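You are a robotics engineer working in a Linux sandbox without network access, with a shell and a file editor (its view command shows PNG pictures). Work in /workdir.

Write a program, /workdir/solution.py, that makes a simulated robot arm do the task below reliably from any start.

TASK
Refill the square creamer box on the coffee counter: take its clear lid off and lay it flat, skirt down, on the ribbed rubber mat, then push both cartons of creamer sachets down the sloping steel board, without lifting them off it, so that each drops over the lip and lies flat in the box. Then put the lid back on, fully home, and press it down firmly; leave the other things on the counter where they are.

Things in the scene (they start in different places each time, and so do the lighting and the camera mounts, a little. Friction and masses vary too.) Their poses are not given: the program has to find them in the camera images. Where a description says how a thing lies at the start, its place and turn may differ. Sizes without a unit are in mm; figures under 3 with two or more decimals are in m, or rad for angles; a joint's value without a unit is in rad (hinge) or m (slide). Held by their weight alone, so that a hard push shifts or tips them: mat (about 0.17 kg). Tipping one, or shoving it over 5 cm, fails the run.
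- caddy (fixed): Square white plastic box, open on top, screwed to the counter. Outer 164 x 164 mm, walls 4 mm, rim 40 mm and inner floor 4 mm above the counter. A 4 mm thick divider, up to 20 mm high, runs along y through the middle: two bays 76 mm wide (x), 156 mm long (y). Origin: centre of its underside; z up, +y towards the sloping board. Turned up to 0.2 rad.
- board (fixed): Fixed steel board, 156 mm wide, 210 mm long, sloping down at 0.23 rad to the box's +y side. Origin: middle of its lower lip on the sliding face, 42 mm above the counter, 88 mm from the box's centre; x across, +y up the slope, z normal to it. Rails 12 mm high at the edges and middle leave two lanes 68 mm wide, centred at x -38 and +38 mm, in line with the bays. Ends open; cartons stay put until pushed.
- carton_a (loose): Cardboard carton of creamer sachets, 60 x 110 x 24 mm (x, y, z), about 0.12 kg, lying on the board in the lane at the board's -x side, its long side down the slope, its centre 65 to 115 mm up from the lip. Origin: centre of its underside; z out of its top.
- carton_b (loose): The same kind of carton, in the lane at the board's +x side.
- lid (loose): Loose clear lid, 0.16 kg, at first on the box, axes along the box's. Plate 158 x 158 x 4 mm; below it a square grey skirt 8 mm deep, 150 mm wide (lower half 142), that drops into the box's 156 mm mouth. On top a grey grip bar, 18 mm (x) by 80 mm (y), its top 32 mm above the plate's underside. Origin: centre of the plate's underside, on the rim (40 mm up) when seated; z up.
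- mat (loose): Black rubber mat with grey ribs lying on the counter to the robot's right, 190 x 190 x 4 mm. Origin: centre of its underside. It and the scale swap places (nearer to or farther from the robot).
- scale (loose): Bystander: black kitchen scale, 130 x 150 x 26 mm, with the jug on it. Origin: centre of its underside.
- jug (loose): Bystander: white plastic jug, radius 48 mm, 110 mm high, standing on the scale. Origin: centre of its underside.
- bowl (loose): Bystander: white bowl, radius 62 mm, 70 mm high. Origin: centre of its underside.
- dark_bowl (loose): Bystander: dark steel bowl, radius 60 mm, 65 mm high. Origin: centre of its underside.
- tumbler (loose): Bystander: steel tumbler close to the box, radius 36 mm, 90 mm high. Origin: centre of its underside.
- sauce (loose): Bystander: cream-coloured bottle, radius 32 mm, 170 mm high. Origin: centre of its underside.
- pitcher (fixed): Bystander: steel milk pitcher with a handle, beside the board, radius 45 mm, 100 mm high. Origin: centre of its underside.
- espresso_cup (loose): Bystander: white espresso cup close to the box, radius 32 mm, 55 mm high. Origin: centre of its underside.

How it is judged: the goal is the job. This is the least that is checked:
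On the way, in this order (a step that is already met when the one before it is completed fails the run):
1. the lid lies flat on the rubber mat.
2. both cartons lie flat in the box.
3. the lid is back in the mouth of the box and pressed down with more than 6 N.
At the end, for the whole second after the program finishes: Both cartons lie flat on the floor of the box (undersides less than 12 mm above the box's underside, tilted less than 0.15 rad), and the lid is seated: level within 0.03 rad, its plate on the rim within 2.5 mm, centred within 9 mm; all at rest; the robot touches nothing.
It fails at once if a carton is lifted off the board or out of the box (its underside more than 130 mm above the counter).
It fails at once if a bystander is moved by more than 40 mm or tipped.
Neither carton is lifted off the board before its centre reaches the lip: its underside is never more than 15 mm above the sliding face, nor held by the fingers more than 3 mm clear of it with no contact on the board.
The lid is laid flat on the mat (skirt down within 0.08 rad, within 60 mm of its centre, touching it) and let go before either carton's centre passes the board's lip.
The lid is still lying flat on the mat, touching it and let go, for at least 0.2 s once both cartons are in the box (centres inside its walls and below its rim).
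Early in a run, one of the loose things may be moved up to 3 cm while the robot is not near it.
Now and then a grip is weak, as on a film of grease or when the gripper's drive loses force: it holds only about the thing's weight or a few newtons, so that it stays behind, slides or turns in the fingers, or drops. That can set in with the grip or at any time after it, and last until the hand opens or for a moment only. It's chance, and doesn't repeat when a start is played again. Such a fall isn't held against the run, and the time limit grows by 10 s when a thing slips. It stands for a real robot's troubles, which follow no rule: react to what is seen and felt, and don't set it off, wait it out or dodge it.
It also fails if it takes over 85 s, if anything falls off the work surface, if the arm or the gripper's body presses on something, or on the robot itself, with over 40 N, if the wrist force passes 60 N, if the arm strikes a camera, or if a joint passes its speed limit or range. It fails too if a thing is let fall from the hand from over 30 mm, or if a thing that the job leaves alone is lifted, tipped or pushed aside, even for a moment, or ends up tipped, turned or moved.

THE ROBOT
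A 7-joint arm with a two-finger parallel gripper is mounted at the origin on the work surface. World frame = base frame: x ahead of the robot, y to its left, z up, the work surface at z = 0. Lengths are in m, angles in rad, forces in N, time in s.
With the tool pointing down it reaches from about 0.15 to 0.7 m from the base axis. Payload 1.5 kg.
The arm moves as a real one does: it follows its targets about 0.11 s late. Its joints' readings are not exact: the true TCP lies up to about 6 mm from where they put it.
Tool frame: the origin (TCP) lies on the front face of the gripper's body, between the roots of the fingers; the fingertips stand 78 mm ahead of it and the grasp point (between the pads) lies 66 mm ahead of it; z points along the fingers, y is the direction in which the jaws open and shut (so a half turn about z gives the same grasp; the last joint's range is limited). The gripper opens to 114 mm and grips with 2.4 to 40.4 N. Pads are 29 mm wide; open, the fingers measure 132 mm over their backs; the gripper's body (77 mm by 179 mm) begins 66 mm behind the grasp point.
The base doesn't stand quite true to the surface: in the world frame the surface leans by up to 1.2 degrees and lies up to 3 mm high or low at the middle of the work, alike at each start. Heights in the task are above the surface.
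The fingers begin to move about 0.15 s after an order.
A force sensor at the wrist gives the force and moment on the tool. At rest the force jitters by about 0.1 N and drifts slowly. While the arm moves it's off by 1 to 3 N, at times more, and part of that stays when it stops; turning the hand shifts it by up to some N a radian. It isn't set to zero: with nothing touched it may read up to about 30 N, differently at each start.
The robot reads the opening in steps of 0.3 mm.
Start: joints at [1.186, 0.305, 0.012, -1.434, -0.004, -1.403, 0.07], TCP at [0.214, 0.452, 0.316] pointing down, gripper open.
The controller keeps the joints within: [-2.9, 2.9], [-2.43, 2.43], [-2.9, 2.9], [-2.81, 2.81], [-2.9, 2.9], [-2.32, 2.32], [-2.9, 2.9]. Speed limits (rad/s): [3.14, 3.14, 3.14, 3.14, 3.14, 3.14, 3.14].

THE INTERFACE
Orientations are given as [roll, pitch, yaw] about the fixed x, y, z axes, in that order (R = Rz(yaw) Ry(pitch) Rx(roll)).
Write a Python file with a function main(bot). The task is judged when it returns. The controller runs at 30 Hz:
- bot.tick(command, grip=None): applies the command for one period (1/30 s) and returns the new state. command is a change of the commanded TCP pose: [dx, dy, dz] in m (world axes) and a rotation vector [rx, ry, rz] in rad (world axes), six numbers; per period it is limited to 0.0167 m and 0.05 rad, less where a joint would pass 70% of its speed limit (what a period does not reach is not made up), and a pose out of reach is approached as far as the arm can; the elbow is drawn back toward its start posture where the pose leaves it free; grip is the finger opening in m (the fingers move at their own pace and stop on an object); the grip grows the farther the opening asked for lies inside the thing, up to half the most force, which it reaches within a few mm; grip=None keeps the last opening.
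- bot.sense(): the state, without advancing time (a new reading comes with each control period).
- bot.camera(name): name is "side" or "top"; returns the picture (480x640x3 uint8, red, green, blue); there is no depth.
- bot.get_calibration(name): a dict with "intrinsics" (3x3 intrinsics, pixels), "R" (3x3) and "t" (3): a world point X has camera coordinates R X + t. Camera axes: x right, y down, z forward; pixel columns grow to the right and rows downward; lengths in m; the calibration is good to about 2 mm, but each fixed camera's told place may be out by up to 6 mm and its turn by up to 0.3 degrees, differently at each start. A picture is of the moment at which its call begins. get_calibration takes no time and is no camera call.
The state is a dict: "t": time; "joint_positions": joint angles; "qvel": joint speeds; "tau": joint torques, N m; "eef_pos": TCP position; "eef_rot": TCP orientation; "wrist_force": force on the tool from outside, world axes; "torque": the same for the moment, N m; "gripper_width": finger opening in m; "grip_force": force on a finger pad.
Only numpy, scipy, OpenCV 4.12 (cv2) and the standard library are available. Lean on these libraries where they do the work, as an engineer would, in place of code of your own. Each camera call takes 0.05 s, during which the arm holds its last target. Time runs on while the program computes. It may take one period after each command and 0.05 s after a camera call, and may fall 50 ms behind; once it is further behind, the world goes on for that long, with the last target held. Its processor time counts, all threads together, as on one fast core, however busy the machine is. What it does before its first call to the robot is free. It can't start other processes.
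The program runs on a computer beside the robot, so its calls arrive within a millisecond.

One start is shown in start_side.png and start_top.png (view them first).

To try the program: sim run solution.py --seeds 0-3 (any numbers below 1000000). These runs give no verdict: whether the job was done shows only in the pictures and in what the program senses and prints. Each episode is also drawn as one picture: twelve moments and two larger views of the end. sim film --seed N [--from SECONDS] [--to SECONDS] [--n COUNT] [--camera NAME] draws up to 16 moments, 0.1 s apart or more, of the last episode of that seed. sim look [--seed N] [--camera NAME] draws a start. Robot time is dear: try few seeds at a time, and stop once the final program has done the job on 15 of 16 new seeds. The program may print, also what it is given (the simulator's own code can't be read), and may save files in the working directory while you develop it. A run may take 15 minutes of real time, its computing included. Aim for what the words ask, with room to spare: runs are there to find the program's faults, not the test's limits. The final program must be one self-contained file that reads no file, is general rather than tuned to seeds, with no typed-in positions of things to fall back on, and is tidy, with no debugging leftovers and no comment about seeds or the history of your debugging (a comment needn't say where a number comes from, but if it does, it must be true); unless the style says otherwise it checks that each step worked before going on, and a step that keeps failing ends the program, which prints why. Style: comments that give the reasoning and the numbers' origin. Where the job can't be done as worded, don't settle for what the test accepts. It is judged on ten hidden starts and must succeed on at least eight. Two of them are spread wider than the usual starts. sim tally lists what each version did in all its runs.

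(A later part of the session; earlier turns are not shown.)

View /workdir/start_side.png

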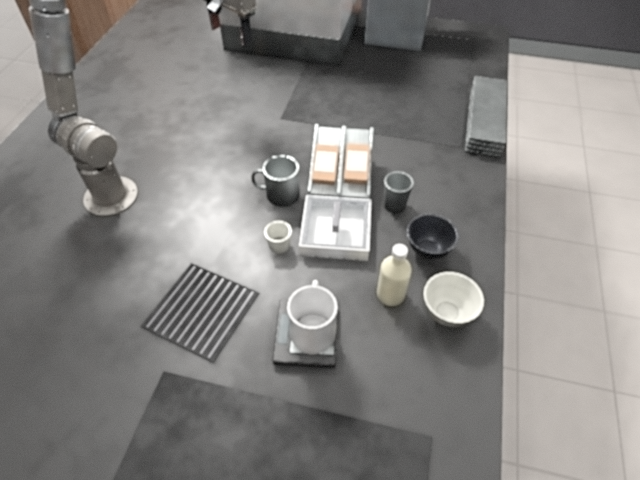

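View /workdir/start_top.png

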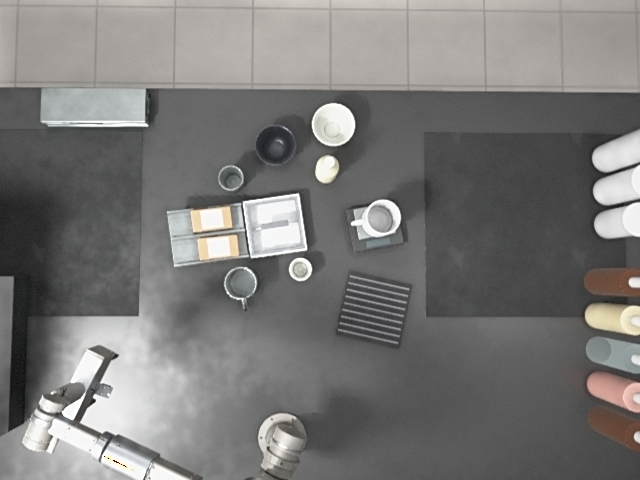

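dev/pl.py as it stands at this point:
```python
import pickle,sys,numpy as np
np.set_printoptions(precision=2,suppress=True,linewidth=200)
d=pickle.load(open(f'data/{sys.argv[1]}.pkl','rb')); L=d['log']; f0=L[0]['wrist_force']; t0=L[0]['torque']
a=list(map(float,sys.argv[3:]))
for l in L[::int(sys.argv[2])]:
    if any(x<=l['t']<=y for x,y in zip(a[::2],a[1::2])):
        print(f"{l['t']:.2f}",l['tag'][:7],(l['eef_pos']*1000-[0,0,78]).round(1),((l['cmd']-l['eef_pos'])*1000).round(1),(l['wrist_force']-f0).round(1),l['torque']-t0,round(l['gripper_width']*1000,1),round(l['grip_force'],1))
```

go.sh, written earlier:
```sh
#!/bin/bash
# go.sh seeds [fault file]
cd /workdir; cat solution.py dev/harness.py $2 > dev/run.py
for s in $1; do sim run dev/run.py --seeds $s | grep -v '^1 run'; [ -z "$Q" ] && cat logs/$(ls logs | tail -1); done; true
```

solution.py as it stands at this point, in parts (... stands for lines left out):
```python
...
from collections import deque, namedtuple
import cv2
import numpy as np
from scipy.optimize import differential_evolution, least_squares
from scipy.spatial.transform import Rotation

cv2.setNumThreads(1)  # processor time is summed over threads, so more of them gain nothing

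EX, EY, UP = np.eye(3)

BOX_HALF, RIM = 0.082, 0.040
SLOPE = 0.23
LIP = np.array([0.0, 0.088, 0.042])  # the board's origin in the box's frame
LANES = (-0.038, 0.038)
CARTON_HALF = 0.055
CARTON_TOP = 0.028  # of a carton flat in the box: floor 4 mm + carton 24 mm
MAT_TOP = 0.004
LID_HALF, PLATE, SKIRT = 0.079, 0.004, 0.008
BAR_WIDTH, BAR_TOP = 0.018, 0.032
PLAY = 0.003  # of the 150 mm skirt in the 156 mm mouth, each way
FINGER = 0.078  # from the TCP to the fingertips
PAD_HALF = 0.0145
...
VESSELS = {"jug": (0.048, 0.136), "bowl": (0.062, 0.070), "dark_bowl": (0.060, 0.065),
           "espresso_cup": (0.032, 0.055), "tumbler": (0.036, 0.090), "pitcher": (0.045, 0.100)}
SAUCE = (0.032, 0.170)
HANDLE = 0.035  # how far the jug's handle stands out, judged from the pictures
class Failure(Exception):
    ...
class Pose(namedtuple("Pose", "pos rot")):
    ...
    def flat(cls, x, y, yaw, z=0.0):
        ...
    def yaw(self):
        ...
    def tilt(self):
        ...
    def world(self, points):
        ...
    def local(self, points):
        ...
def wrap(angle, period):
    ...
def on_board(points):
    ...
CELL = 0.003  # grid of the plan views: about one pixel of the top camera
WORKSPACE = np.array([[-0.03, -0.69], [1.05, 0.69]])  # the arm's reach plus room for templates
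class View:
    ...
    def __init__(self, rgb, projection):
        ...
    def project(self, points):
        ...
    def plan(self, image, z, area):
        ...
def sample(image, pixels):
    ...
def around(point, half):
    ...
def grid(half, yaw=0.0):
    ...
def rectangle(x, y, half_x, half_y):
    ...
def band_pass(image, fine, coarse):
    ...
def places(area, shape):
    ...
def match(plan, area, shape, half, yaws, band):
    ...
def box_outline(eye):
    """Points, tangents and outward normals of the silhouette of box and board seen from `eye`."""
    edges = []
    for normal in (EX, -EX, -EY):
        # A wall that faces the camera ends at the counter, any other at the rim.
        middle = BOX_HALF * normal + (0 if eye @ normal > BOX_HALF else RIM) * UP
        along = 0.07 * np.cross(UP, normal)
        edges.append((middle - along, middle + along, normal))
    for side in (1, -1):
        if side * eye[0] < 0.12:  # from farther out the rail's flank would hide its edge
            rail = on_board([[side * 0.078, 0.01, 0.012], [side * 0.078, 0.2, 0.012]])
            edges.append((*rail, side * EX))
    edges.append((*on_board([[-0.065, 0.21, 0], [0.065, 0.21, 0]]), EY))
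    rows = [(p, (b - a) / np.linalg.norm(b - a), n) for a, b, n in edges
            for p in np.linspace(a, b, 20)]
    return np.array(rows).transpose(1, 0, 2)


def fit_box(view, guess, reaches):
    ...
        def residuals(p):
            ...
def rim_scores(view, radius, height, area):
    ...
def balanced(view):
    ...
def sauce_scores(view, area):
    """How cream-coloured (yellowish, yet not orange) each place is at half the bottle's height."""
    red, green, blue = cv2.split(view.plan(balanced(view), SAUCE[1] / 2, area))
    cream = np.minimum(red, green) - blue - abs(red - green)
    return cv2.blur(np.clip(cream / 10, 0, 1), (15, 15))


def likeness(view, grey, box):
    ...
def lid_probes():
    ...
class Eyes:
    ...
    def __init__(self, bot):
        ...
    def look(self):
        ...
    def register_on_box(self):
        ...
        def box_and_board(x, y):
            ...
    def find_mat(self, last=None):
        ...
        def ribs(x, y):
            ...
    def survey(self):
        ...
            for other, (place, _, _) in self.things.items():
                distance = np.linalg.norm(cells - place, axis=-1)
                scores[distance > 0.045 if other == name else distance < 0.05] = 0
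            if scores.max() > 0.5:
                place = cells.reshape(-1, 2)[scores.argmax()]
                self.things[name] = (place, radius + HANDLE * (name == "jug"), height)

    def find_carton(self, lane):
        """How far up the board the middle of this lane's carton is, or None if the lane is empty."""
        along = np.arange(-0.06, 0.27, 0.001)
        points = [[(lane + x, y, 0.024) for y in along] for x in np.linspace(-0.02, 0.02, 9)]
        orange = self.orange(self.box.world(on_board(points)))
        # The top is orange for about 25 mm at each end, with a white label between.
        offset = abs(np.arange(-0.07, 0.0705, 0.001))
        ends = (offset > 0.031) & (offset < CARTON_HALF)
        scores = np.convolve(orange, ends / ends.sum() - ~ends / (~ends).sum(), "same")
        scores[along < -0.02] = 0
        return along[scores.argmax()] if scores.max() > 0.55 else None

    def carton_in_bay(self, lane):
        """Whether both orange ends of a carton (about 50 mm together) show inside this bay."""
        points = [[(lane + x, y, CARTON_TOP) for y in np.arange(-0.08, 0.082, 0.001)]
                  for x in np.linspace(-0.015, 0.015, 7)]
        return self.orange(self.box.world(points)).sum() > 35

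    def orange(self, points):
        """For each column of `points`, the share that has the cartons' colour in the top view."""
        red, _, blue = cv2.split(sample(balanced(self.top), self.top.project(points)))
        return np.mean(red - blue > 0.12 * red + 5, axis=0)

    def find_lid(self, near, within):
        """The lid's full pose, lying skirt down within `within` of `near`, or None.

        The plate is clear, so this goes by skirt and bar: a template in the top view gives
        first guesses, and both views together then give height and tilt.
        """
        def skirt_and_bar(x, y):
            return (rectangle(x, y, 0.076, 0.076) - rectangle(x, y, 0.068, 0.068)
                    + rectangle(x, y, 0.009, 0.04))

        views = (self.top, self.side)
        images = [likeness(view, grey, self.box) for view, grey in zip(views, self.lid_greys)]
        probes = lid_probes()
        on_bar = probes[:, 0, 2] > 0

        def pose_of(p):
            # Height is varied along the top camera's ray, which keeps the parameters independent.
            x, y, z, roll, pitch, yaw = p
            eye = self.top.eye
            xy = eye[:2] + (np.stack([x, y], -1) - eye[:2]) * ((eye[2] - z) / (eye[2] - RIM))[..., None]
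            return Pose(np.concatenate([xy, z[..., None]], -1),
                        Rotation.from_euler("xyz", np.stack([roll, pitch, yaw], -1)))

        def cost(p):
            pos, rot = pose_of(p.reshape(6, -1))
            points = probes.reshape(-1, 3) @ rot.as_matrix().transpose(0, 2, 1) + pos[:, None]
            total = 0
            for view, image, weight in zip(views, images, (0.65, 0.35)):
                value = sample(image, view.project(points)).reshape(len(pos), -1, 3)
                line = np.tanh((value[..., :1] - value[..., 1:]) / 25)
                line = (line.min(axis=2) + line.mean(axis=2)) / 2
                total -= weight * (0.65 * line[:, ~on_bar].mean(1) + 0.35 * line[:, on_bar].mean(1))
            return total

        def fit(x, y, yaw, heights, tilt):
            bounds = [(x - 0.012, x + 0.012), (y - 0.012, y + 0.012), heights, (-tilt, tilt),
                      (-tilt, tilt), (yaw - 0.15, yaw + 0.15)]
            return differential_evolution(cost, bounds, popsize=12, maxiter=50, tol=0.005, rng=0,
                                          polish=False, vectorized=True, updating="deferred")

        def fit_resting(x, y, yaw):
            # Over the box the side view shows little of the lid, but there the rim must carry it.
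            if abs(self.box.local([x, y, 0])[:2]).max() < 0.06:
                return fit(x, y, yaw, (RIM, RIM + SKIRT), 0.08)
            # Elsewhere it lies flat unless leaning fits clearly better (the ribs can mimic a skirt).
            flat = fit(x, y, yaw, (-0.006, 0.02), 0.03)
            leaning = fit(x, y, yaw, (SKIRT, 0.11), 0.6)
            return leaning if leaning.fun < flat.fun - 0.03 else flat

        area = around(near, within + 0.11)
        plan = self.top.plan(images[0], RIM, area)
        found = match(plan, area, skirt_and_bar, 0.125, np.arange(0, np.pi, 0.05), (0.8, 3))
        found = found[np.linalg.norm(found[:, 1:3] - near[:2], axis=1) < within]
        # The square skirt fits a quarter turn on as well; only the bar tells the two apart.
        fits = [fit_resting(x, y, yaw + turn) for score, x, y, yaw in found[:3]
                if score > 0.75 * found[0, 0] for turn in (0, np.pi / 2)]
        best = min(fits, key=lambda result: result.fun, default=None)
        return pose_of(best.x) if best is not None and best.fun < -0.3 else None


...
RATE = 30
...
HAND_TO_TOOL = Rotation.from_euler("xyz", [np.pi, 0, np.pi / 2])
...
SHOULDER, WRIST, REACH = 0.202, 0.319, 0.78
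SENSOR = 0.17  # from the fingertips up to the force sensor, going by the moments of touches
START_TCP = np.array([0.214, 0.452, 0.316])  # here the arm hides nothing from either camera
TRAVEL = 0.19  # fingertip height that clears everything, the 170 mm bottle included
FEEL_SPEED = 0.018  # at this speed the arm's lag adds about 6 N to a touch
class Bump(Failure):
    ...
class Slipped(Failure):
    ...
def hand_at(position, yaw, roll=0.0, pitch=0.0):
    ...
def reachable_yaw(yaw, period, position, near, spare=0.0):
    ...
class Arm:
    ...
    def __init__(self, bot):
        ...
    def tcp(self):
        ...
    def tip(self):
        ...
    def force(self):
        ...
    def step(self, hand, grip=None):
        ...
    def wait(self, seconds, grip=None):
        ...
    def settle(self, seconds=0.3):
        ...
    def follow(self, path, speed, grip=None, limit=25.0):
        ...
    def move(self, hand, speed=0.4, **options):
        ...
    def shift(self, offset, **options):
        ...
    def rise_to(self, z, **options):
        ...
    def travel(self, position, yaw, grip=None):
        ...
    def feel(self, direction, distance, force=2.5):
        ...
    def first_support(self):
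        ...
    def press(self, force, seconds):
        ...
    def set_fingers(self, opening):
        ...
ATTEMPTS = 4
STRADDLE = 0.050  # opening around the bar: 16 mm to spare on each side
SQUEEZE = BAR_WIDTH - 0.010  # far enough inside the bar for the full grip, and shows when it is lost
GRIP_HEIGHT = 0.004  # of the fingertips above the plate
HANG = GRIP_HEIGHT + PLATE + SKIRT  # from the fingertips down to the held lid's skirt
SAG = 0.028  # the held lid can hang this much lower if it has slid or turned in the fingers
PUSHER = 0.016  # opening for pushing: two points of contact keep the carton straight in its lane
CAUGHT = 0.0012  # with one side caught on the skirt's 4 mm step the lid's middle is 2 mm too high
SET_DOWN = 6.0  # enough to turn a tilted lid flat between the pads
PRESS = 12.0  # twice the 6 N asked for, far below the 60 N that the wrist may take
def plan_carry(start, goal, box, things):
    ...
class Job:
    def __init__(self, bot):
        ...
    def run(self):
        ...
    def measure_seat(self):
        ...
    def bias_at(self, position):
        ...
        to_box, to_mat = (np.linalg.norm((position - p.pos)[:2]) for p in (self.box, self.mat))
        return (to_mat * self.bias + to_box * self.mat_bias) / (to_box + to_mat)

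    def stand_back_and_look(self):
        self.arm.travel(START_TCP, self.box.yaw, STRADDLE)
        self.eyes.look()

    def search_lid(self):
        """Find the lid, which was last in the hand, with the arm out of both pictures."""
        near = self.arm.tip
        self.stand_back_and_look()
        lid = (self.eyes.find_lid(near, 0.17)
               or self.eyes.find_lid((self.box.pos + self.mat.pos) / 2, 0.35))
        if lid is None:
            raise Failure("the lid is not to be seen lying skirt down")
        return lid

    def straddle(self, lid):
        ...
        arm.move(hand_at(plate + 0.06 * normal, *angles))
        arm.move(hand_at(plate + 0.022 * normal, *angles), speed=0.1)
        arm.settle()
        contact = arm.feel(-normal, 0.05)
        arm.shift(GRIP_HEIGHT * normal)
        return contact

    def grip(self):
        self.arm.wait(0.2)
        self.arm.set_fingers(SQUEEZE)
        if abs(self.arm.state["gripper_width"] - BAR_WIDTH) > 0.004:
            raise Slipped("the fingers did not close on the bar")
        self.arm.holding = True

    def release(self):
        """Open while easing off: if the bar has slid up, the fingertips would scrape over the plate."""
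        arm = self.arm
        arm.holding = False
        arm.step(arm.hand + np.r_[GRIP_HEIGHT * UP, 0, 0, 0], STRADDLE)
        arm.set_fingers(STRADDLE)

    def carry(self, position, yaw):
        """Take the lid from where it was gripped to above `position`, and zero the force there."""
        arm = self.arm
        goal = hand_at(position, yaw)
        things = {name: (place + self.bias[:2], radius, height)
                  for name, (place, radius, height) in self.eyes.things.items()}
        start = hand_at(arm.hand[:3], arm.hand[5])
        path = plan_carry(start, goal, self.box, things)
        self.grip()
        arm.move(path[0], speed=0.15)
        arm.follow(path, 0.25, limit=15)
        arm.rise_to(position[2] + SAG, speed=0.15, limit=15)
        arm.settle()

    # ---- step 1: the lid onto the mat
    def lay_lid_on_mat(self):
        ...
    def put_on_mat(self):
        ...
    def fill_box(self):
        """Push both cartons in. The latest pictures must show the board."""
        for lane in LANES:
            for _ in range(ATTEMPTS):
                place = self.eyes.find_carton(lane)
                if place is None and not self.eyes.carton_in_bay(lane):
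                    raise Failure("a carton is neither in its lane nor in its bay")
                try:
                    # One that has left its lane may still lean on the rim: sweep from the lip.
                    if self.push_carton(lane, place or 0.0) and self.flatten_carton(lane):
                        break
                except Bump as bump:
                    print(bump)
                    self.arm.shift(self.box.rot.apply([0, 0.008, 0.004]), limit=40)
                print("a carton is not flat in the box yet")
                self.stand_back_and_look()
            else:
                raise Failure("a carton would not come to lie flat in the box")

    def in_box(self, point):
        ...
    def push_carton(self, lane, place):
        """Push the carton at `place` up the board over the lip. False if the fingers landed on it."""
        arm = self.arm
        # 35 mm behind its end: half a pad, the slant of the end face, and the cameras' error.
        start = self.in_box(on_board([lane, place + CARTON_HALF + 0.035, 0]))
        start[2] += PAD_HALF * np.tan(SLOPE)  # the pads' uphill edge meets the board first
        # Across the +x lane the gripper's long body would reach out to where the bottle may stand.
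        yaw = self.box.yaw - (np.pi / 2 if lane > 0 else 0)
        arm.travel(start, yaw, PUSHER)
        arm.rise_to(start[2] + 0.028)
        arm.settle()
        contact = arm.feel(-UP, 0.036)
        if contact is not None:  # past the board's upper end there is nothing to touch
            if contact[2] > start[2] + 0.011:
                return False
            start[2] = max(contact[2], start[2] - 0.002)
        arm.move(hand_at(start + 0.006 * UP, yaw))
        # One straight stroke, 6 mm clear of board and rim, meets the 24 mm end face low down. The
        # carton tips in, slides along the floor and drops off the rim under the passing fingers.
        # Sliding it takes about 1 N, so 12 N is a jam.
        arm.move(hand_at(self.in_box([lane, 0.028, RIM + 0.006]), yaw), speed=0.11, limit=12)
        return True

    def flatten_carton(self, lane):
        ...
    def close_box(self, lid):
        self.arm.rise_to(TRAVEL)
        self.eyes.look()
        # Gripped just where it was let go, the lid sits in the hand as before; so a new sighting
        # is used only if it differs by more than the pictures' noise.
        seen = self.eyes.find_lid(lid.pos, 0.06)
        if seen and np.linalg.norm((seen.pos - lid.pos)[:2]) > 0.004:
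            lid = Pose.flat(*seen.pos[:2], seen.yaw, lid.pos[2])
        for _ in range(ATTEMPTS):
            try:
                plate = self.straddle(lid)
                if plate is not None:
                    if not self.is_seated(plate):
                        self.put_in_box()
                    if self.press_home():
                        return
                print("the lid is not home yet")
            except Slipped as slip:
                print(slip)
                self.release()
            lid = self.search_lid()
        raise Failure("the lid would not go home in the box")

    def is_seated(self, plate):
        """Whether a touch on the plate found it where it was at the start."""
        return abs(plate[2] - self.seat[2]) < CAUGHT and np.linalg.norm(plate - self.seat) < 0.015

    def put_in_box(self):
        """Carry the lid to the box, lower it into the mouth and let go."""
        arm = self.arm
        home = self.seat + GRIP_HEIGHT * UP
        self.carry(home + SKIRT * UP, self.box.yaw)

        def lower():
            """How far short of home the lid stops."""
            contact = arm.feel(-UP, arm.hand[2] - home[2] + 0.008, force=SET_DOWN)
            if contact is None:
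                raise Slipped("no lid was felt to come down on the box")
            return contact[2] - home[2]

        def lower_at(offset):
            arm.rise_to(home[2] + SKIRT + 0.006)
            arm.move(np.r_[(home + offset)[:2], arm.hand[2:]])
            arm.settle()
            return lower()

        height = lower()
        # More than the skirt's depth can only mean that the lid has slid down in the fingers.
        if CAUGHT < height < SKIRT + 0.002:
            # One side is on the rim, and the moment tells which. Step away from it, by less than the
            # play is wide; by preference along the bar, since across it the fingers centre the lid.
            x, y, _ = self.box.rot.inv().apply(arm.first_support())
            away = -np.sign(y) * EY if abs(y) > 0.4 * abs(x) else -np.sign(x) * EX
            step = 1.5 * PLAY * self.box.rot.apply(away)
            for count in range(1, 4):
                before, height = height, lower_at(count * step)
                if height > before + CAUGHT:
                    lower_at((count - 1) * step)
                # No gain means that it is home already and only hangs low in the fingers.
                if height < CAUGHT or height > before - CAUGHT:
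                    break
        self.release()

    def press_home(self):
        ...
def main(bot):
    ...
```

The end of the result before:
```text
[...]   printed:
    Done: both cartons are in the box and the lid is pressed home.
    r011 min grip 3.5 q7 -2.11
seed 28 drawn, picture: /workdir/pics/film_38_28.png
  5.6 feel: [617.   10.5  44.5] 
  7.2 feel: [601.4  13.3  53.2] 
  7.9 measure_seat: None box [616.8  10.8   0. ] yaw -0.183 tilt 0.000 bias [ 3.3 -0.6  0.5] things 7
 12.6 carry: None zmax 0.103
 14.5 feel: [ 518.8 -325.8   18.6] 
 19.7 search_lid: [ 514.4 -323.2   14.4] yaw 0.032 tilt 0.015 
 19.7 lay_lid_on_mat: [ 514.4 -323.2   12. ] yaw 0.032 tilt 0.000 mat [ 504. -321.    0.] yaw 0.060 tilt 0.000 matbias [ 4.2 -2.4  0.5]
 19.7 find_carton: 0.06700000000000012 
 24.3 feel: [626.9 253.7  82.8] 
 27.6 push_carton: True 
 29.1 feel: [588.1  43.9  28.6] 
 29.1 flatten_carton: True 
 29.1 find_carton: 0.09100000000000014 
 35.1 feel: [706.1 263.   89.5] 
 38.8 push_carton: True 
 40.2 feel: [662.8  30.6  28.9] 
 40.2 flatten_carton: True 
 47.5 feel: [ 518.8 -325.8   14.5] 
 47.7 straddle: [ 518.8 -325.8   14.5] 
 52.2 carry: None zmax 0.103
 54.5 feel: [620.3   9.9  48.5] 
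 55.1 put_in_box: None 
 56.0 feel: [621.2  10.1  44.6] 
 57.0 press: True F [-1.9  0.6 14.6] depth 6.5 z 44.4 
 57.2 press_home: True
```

```bash
cd /workdir; python3 dev/pl.py r010 2 61.6 63.3 67.3 68.4 69.2 69.8 70.7 71.6
```

View /workdir/pics/film_37_27.png

```text
61.62 straddl [ 643.4 -369.3   17.3] [-0.2  0.2 -1.5] [0.1 0.3 0. ] [0.02 0.01 0.01] 49.9 0.0
61.69 straddl [ 643.4 -369.3   16.1] [-0.2  0.2 -1.6] [0.1 0.6 0. ] [0.03 0.02 0.01] 49.9 0.0
61.76 straddl [ 643.4 -369.3   14.9] [-0.2  0.2 -1.6] [-0.2  0.6  4.8] [ 0.13 -0.06  0.01] 49.9 3.4
61.83 straddl [ 643.4 -369.3   15. ] [-0.2  0.2 -0. ] [-0.6  1.   2.3] [0.15 0.08 0.03] 49.9 1.1
61.89 straddl [ 643.4 -369.3   15. ] [-0.2  0.2  1. ] [-0.5  0.5  3.1] [0.13 0.04 0.03] 49.9 1.6
61.96 straddl [ 643.4 -369.2   15. ] [-0.2  0.2  3. ] [-0.2  0.4  2.3] [ 0.04 -0.01  0.01] 49.9 1.1
62.02 carry [ 643.4 -369.3   15. ] [-0.2  0.2  3.9] [-0.1  0.   0.9] [-0.01  0.   -0.  ] 49.9 0.4
62.09 carry [ 642.6 -368.6   15.2] [ 0.5 -0.4  3.7] [0.  0.8 0. ] [0.04 0.02 0.01] 49.9 0.0
62.16 carry [ 641.8 -368.1   15.6] [ 1.4 -1.   3.3] [0.1 0.6 0.3] [0.03 0.02 0.01] 49.9 0.0
62.23 carry [ 642.1 -368.4   16. ] [ 1.1 -0.7  2.9] [0.1 0.6 0.3] [0.01 0.02 0.01] 49.9 0.0
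62.29 carry [ 642.9 -368.8   16.5] [ 0.3 -0.3  2.4] [0.1 0.4 0.3] [0.02 0.02 0.02] 49.9 0.0
62.36 carry [ 643.5 -369.1   16.8] [-0.3  0.1  2.1] [ 0.2  0.4 -0.1] [0.02 0.02 0.01] 49.4 0.0
62.42 carry [ 643.7 -369.2   17.1] [-0.5  0.1  1.8] [ 0.1  0.4 -0.1] [0.01 0.01 0.01] 44.7 0.0
62.49 carry [ 643.5 -369.2   17.3] [-0.3  0.1  1.7] [-0.1  0.5  0. ] [0.02 0.02 0.01] 37.6 0.0
62.56 carry [ 643.4 -369.2   17.4] [-0.3  0.1  1.5] [-0.1  0.7 -0.1] [0.03 0.03 0.01] 30.4 0.0
62.62 carry [ 643.4 -369.3   17.6] [-0.2  0.2  1.4] [-0.1  0.5 -0. ] [ 0.02  0.02 -0.  ] 22.8 0.0
62.69 carry [ 643.2 -369.2   17.8] [-0.   0.2  1.1] [-0.3  0.7  0.4] [ 0.05 -0.02  0.  ] 18.1 20.1
62.76 carry [ 643.2 -369.3   17.8] [0.  0.3 1.1] [-0.4  0.8  0.1] [ 0.05 -0.04  0.02] 18.1 20.1
62.83 carry [ 643.2 -369.3   17.8] [-0.   0.2  1.1] [-0.5  0.6  0.1] [ 0.03 -0.03  0.02] 18.1 20.1
62.89 carry [ 643.2 -369.3   17.9] [-0.1  0.2  2.2] [-0.5  0.5 -0.4] [ 0.02 -0.02  0.01] 18.1 20.1
62.96 carry [ 643.  -368.9   18.4] [ 0.2 -0.1  4.8] [-0.   0.4 -2.1] [0.01 0.01 0.01] 17.8 20.1
63.02 carry [ 642.5 -368.3   20.9] [ 0.6 -0.7  7.5] [ 0.3  0.3 -2.7] [0.03 0.01 0.  ] 17.8 20.1
63.09 carry [ 642.5 -368.5   26.3] [ 0.7 -0.6  8.8] [ 0.   0.5 -2.7] [0.03 0.03 0.  ] 17.8 20.1
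63.16 carry [ 642.8 -369.    33.8] [ 0.4 -0.   9.3] [ 0.1  0.6 -2.7] [0.02 0.02 0.01] 17.8 20.1
63.23 carry [ 643.1 -369.8   42.6] [0.1 0.7 9.4] [-0.4  0.6 -2.1] [0.02 0.01 0.01] 17.8 20.1
63.29 carry [ 643.  -370.3   52. ] [0.1 1.2 9.3] [ 0.   0.4 -1.5] [0.   0.01 0.01] 17.8 20.1
67.36 carry [ 535.8 -114.2   63.3] [-0.2  0.2 -1.6] [ 0.5  0.1 -1.3] [0.01 0.   0.  ] 17.8 20.2
67.42 carry [ 535.9 -114.2   62.1] [-0.2  0.2 -1.6] [ 0.2  0.6 -1.3] [0.02 0.01 0.  ] 17.8 20.2
67.49 carry [ 535.8 -114.2   60.9] [-0.2  0.2 -1.6] [ 0.1  0.5 -1.7] [0.01 0.01 0.01] 17.8 20.2
67.56 carry [ 535.9 -114.2   59.7] [-0.2  0.2 -1.6] [ 0.1  0.4 -1.7] [ 0.01  0.02 -0.  ] 17.8 20.2
67.62 carry [ 535.9 -114.2   58.5] [-0.2  0.2 -1.6] [-0.1  0.4 -1.6] [0.01 0.02 0.01] 17.8 20.2
67.69 carry [ 535.8 -114.2   57.3] [-0.2  0.2 -1.6] [-0.3  0.8 -1. ] [ 0.05 -0.    0.  ] 17.8 20.2
67.76 carry [ 536.  -114.5   56.8] [-0.4  0.5 -2.3] [-0.9  0.3  2.3] [ 0.22 -0.02  0.01] 17.8 20.2
67.83 carry [ 536.1 -114.9   56.3] [-0.5  0.9 -2.9] [-1.   0.8  3.3] [0.43 0.06 0.05] 17.8 20.2
67.89 carry [ 536.  -115.2   55. ] [-0.4  1.2 -2.9] [-0.9  0.1  3.1] [0.29 0.1  0.06] 17.8 20.2
67.96 carry [ 535.9 -115.6   53.6] [-0.3  1.7 -2.7] [-1.   0.4  3. ] [0.32 0.07 0.11] 17.8 20.2
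68.03 carry [ 535.8 -116.1   52.1] [-0.2  2.1 -2.4] [-0.6 -0.3  2.7] [0.31 0.01 0.14] 17.8 20.2
68.09 carry [ 535.8 -116.4   50.9] [-0.2  2.4 -2.4] [-0.8  0.2  4.5] [0.33 0.09 0.13] 17.8 20.2
68.16 carry [ 535.8 -116.3   50.9] [-0.2  2.4  0. ] [-1.5 -0.1  8.1] [0.3  0.19 0.1 ] 17.8 20.2
68.22 carry [ 535.8 -116.3   50.9] [-0.2  2.4  1.6] [-0.8  0.2  7.6] [ 0.29 -0.    0.11] 17.8 20.2
68.29 carry [ 535.8 -116.3   50.9] [-0.2  2.3  5.2] [-0.4 -0.2  4.2] [ 0.21 -0.07  0.11] 17.8 20.2
68.36 carry [ 535.  -115.9   51.4] [0.6 1.9 8.4] [ 1.3  0.9 -1.4] [ 0.12 -0.2  -0.  ] 17.8 20.2
69.22 carry [ 537.6 -117.1   61.1] [-2.3 -1.4 -5.2] [ 0.2  1.2 -1.7] [0.05 0.02 0.01] 17.8 20.2
69.29 carry [ 538.1 -117.7   60.6] [-2.8 -0.8 -5.9] [ 0.5  0.5 -1.2] [-0.04  0.01  0.  ] 17.8 20.2
69.36 carry [ 538.  -118.1   58.8] [-2.7 -0.3 -5.3] [ 0.4 -0.  -1.4] [-0.04 -0.02  0.  ] 17.8 20.2
69.42 carry [ 537.  -117.9   56.7] [-1.7 -0.5 -4.4] [ 0.1  0.8 -1.5] [0.01 0.01 0.01] 17.8 20.2
69.49 carry [ 536.2 -117.5   54.7] [-0.9 -0.9 -3.6] [-0.3  0.8 -0.5] [-0.03 -0.05  0.01] 17.8 20.2
69.56 carry [ 536.2 -117.5   54.2] [-0.9 -1.  -4.3] [-1.2  2.2  5. ] [-0.03 -0.04  0.01] 17.8 20.2
69.62 carry [ 536.2 -117.2   53.2] [-0.9 -1.3  1.1] [-0.9  2.3  2.6] [ 0.   -0.04  0.01] 17.8 20.2
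69.69 carry [ 536.  -117.4   53.4] [-0.7 -1.1  2.2] [-0.5  2.1  3. ] [ 0.08 -0.11  0.09] 17.8 20.2
69.76 carry [ 535.9 -117.4   53.5] [-0.7 -1.   5. ] [0.7 1.7 1.4] [ 0.05 -0.25  0.08] 17.8 20.2
70.76 carry [ 538.  -114.    59.8] [-2.4 -0.  -5.6] [ 0.5  0.3 -1.5] [-0.   -0.    0.01] 17.8 20.2
70.83 carry [ 537.8 -113.8   57.8] [-2.2 -0.2 -4.8] [-0.   1.  -1.4] [0.04 0.01 0.01] 17.8 20.2
70.89 carry [ 537.1 -113.9   55.7] [-1.5 -0.1 -4. ] [-0.3  0.3 -1.7] [-0.02  0.02  0.  ] 17.8 20.2
70.96 carry [ 537.1 -113.9   54.6] [-1.5 -0.  -4.1] [-1.   0.4  3. ] [ 0.21 -0.12  0.02] 18.1 20.2
71.03 carry [ 537.1 -114.4   53.8] [-1.5  0.4 -4.4] [-1.   0.7  4.2] [ 0.38 -0.18  0.03] 18.1 20.2
71.09 carry [ 536.9 -114.7   52. ] [-1.3  0.8 -3.8] [ 0.6  1.2 -1.5] [-0.06  0.06  0.  ] 17.8 20.2
71.16 carry [ 536.6 -114.8   50.8] [-1.   0.8 -3.8] [-0.   0.3  9.8] [ 0.05  0.02 -0.  ] 17.8 20.2
71.22 carry [ 536.7 -114.7   50.8] [-1.1  0.8  0. ] [ 0.1 -0.2 10.6] [ 0.02  0.02 -0.01] 17.8 20.2
71.29 carry [ 536.7 -114.8   50.8] [-1.   0.8  3.9] [ 1.2 -0.   2.6] [-0.05 -0.18  0.  ] 17.8 20.2
71.36 carry [ 535.5 -114.6   50.9] [0.1 0.6 3.9] [1.5 0.4 1.5] [-0.04 -0.26  0.  ] 18.3 0.7
71.42 carry [ 533.6 -114.    50.6] [2.  0.  4.2] [ 0.   1.  -0.1] [0.04 0.01 0.  ] 23.3 0.0
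71.49 carry [ 533.  -113.5   50.7] [ 2.7 -0.4  4. ] [-0.   0.5  0.2] [0.02 0.02 0.01] 30.1 0.0
71.56 carry [ 533.3 -113.2   51.1] [ 2.3 -0.8  3.7] [0.2 0.9 0.1] [0.03 0.   0.01] 37.6 0.0
```

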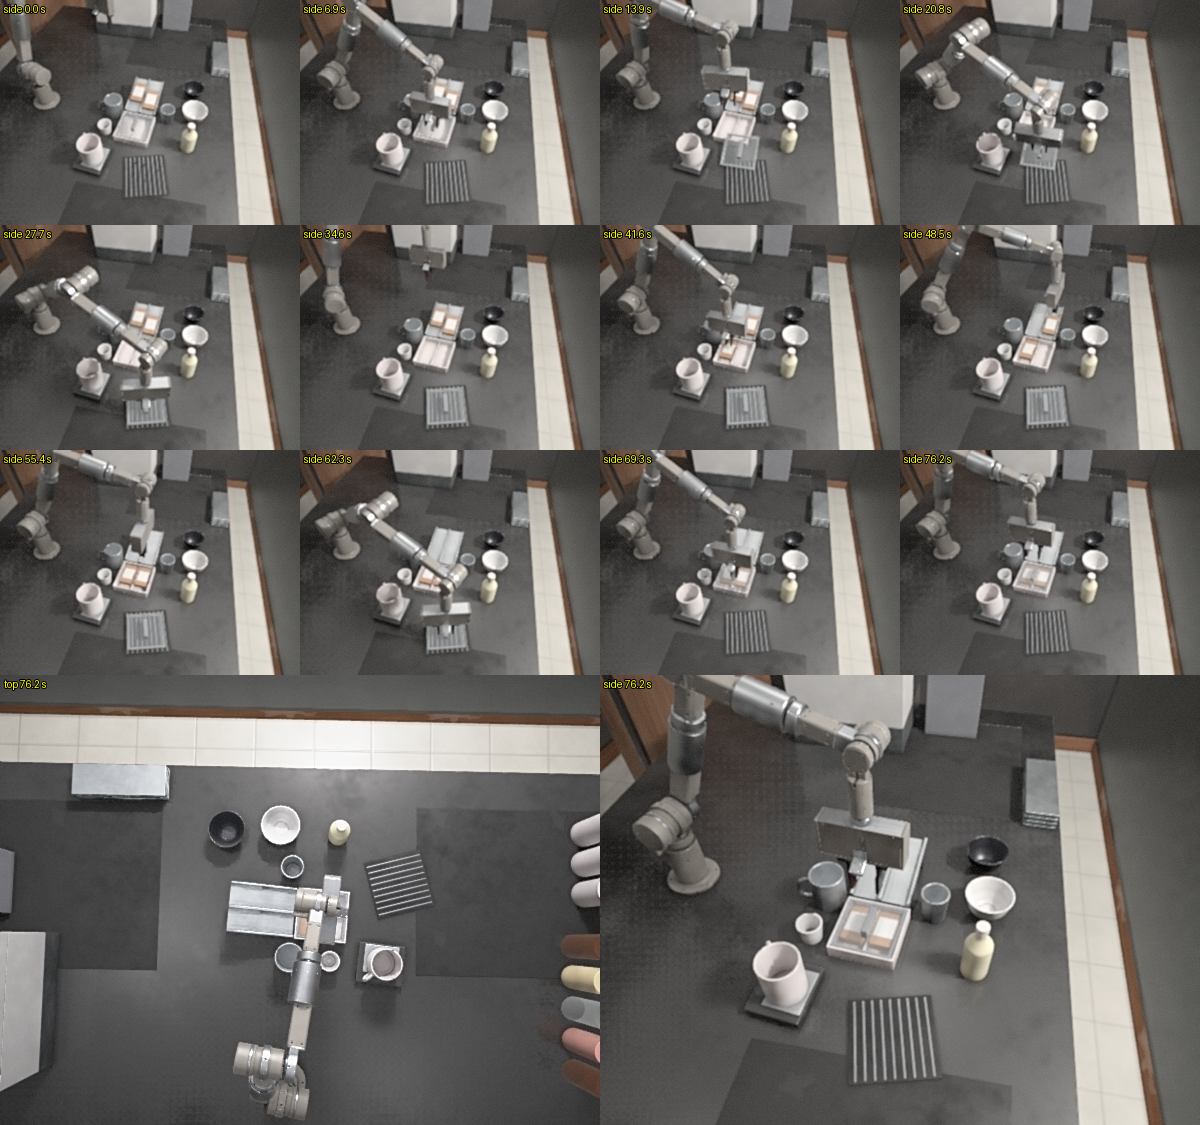

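```bash
cd /workdir; python3 - <<'E'
exec(open('dev/ed.py').read())
between("    def search_lid(","        if lid is None:\n            raise",'''    def search_lid(self):
        """Find the lid anywhere between box and mat, with the arm out of both pictures."""
        self.stand_back_and_look()
        span = np.linalg.norm(self.box.pos - self.mat.pos)
        lid = self.eyes.find_lid((self.box.pos + self.mat.pos) / 2, span / 2 + 0.1)
''')
between("    def grip(self):","    def release",'''    def grip(self):
        """Close on the bar, and do it again if the pads report less than half the usual 20 N."""
        arm = self.arm
        arm.wait(0.2)
        for _ in range(ATTEMPTS):
            arm.set_fingers(SQUEEZE)
            if abs(arm.state["gripper_width"] - BAR_WIDTH) > 0.004:
                raise Slipped("the fingers did not close on the bar")
            if arm.state["grip_force"] > 10:
                arm.holding = True
                return
            print("the grip is weak; gripping again")
            arm.set_fingers(STRADDLE)
        raise Failure("the gripper has no force")

''')
rep('''"""Take the lid from where it was gripped to above `position`, and zero the force there."""''','''"""Grip the lid and take it to above `position`; returns the height at which it was gripped."""''')
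rep('''        self.grip()
''','''        self.grip()
        gripped = arm.tip[2]
''')
rep('''speed=0.15, limit=15)
        arm.settle()
''','''speed=0.15, limit=15)
        arm.settle()
        return gripped
''')
between("    def put_in_box(","        def lower():",'''    def put_in_box(self, plate):
        """Carry the lid, whose plate was touched at `plate`, into the box's mouth and let go."""
        arm = self.arm
        gripped = self.carry(self.seat + (GRIP_HEIGHT + SKIRT) * UP, self.box.yaw)
        home = self.seat + (gripped - plate[2]) * UP

''')
rep("self.put_in_box()","self.put_in_box(plate)")
rep("home[2] + SKIRT + 0.006)","home[2] + SKIRT + 0.009)")
rep('''    return cv2.blur(np.clip(cream / 10, 0, 1), (15, 15))''','''    # The floor can be beige too; in the pictures it begins beyond 0.95 m.
    cream[np.linalg.norm(places(area, cream.shape), axis=-1) > 0.95] = 0
    return cv2.blur(np.clip(cream / 10, 0, 1), (15, 15))''')
save()
E
cat > dev/fault2.py <<'E'
_pc=Job.push_carton; _n=[0]; _ib=Job.in_box
def _ib2(self,p):
    if _n[0]==1 and abs(p[1]-.028)<1e-9: p=[p[0],.118,RIM+.019]
    if _n[0]==3 and p[1]==0 and p[2]==CARTON_TOP: return _ib(self,p)-.0034*UP
    return _ib(self,p)
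def _pc2(self,lane,place):
    _n[0]+=1; r=_pc(self,lane,place)
    if _n[0]==1: raise Bump('injected')
    return r
Job.push_carton=_pc2; Job.in_box=_ib2
E
dev/go.sh 29 dev/fault2.py
```

```text
seed 29: ran (30.95 s, 1.68 s of it while the program computed)
  peaks (forces smoothed over 0.04 s; joint_speed as a share of its limit): {'wrist_N': 6.33, 'joint_speed': 0.45}
  printed:
    injected
    a carton is not flat in the box yet
    Stopped: a carton is neither in its lane nor in its bay.
    r012 min grip 20.1 q7 -2.06
seed 29 drawn, picture: /workdir/pics/film_39_29.png
  6.0 feel: [502.1 -75.6  43.4] 
  7.6 feel: [486.4 -74.   52.2] 
  8.3 measure_seat: None box [501.9 -75.4   0. ] yaw -0.091 tilt 0.000 bias [ 3.5 -0.3 -0.6] things 7
 12.2 carry: 0.047386029691394174 zmax 0.102
 14.1 feel: [ 522.1 -301.9   18.2] 
 19.4 search_lid: [ 518.2 -299.5   10.9] yaw 0.001 tilt 0.022 
 19.4 lay_lid_on_mat: [ 518.2 -299.5   12. ] yaw 0.001 tilt 0.000 mat [ 528. -294.    0.] yaw 0.030 tilt 0.000 matbias [ 3.7 -2.1 -0.6]
 19.4 find_carton: 0.10700000000000015 
 23.8 feel: [493.2 206.2  90.5] 
 29.6 find_carton: None
```

View /workdir/pics/film_39_29.png

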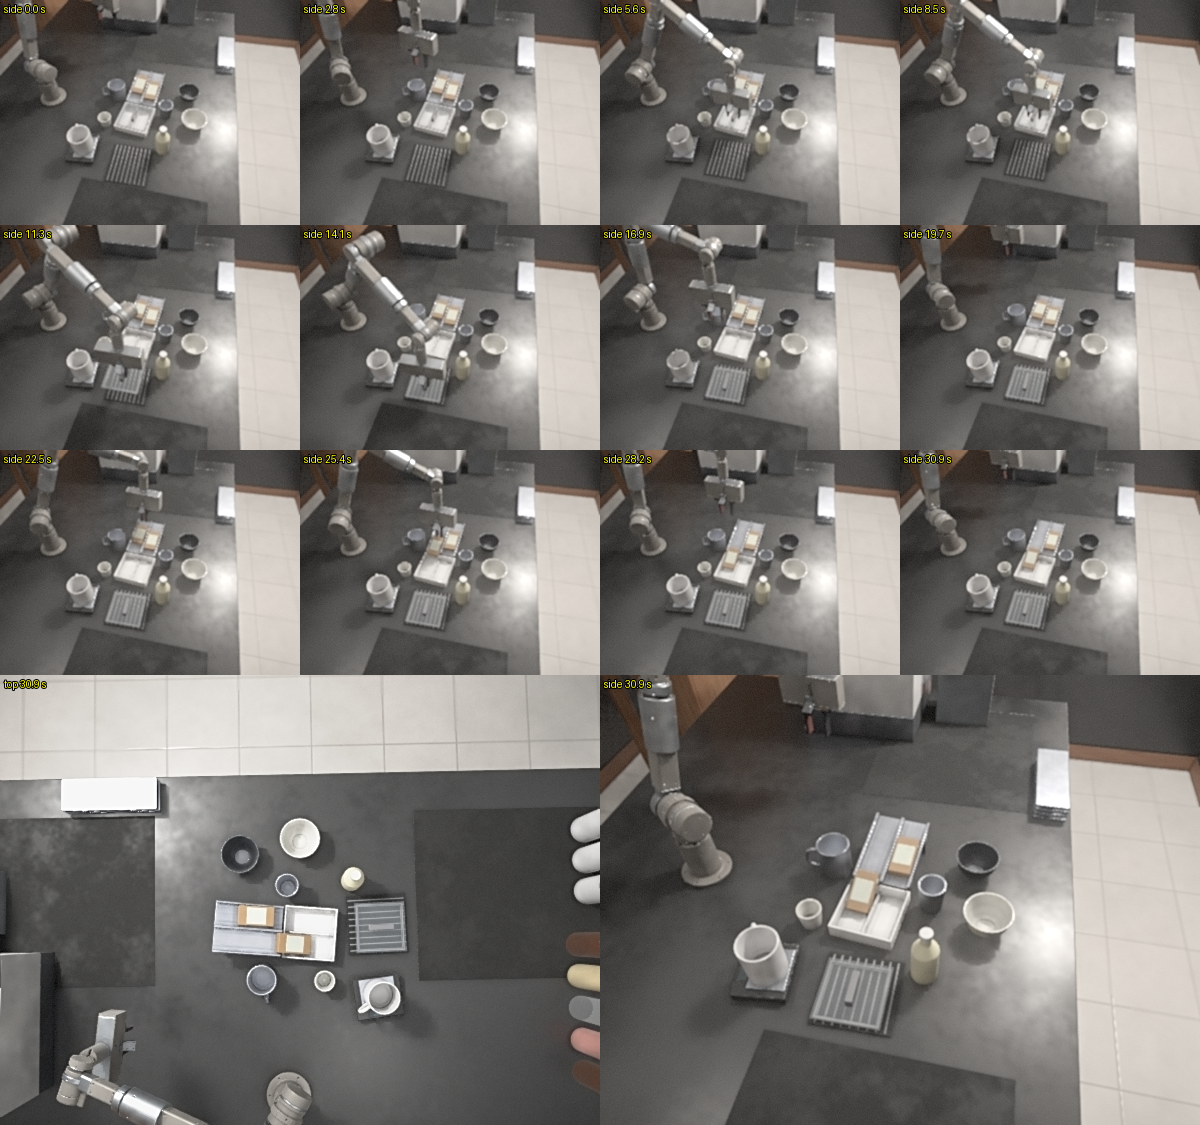

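```bash
cd /workdir; python3 - <<'E'
exec(open('dev/ed.py').read())
between("    def find_carton(","    def find_lid",'''    def find_carton(self, lane):
        """How far up the board the middle of this lane's carton is, or None if the lane is empty."""
        along = np.arange(-0.06, 0.27, 0.001)
        points = [[(lane + x, y, 0.024) for y in along] for x in np.linspace(-0.02, 0.02, 9)]
        pixels = self.top.project(self.box.world(on_board(points)))
        red, _, blue = cv2.split(sample(balanced(self.top), pixels))
        orange = np.mean(red - blue > 0.12 * red + 5, axis=0)
        # In the pictures its top is orange for about 24 mm at each end, with a white label between.
        offset = abs(np.arange(-0.07, 0.0705, 0.001))
        ends = (offset > CARTON_HALF - 0.024) & (offset < CARTON_HALF)
        scores = np.convolve(orange, ends / ends.sum() - ~ends / (~ends).sum(), "same")
        scores[along < 0] = 0
        return along[scores.argmax()] if scores.max() > 0.55 else None

''')
between("                place = self.eyes.find_carton","                        break",'''                try:
                    if self.push_carton(lane, self.eyes.find_carton(lane)) and self.flatten_carton(lane):
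''')
between("        # 35 mm behind its end","        start[2] += PAD",'''        # 35 mm behind its end: half a pad, the slant of the end face, and the cameras' error.
        # A carton not seen in its lane may be leaning on the rim; then the whole lane is swept.
        behind = BOARD_LENGTH if place is None else place + CARTON_HALF + 0.035
        start = self.in_box(on_board([lane, behind, 0]))
''')
rep("SLOPE = 0.23","SLOPE, BOARD_LENGTH = 0.23, 0.210")
rep("on_board([[-0.065, 0.21, 0], [0.065, 0.21, 0]])","on_board([[-0.065, BOARD_LENGTH, 0], [0.065, BOARD_LENGTH, 0]])")
save()
E
dev/go.sh 29 dev/fault2.py
```

```text
seed 29: ran (85.47 s, 1.83 s of it while the program computed)
  peaks (forces smoothed over 0.04 s; joint_speed as a share of its limit): {'wrist_N': 15.13, 'joint_speed': 0.46}
  printed:
    injected
    a carton is not flat in the box yet
    a carton is not flat in the box yet
    Done: both cartons are in the box and the lid is pressed home.
    r013 min grip 17.9 q7 -2.06
seed 29 drawn, picture: /workdir/pics/film_40_29.png
  5.8 feel: [502.1 -75.6  43.4] 
  7.4 feel: [486.4 -74.   52.2] 
  8.1 measure_seat: None box [501.9 -75.4   0. ] yaw -0.091 tilt 0.000 bias [ 3.5 -0.3 -0.6] things 7
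 12.1 carry: 0.04738957640708555 zmax 0.102
 14.1 feel: [ 522.4 -302.3   14.3] 
 19.4 search_lid: [ 517.9 -299.4   10.1] yaw -0.005 tilt 0.016 
 19.4 lay_lid_on_mat: [ 517.9 -299.4   12. ] yaw -0.005 tilt 0.000 mat [ 528. -294.    0.] yaw 0.030 tilt 0.000 matbias [ 4.  -2.2 -0.6]
 19.4 find_carton: 0.10700000000000015 
 23.7 feel: [493.2 206.2  90.5] 
 29.6 find_carton: None 
 34.0 feel: [494.3 218.8  91.3] 
 38.1 push_carton: True 
 39.6 feel: [470.2 -44.6  27.5] 
 39.6 flatten_carton: True 
 39.6 find_carton: 0.08500000000000013 
 45.5 feel: [566.9 178.   86.1] 
 49.1 push_carton: True 
 50.6 feel: [545.9 -51.5  27.8] 
 51.0 press: True F [-1.   0.   7.7] depth 2.4 z 27.8 
 53.0 feel: [552.8 -64.2  27.8] 
 53.0 flatten_carton: False 
 56.5 find_carton: None 
 61.9 feel: [570.  211.9  87.7] 
 66.0 push_carton: True 
 67.5 feel: [545.9 -51.5  27.8] 
 67.5 flatten_carton: True 
 74.5 feel: [ 522.1 -301.7   14.7] 
 74.7 straddle: [ 522.1 -301.7   14.7] 
 78.5 carry: 0.01871613642411589 zmax 0.101
 80.6 feel: [505.6 -76.   47.7] 
 81.3 put_in_box: None 
 82.2 feel: [506.5 -76.   43.5] 
 83.0 press: True F [-1.8  1.1 14.6] depth 4.2 z 43.4 
 83.2 press_home: True
```

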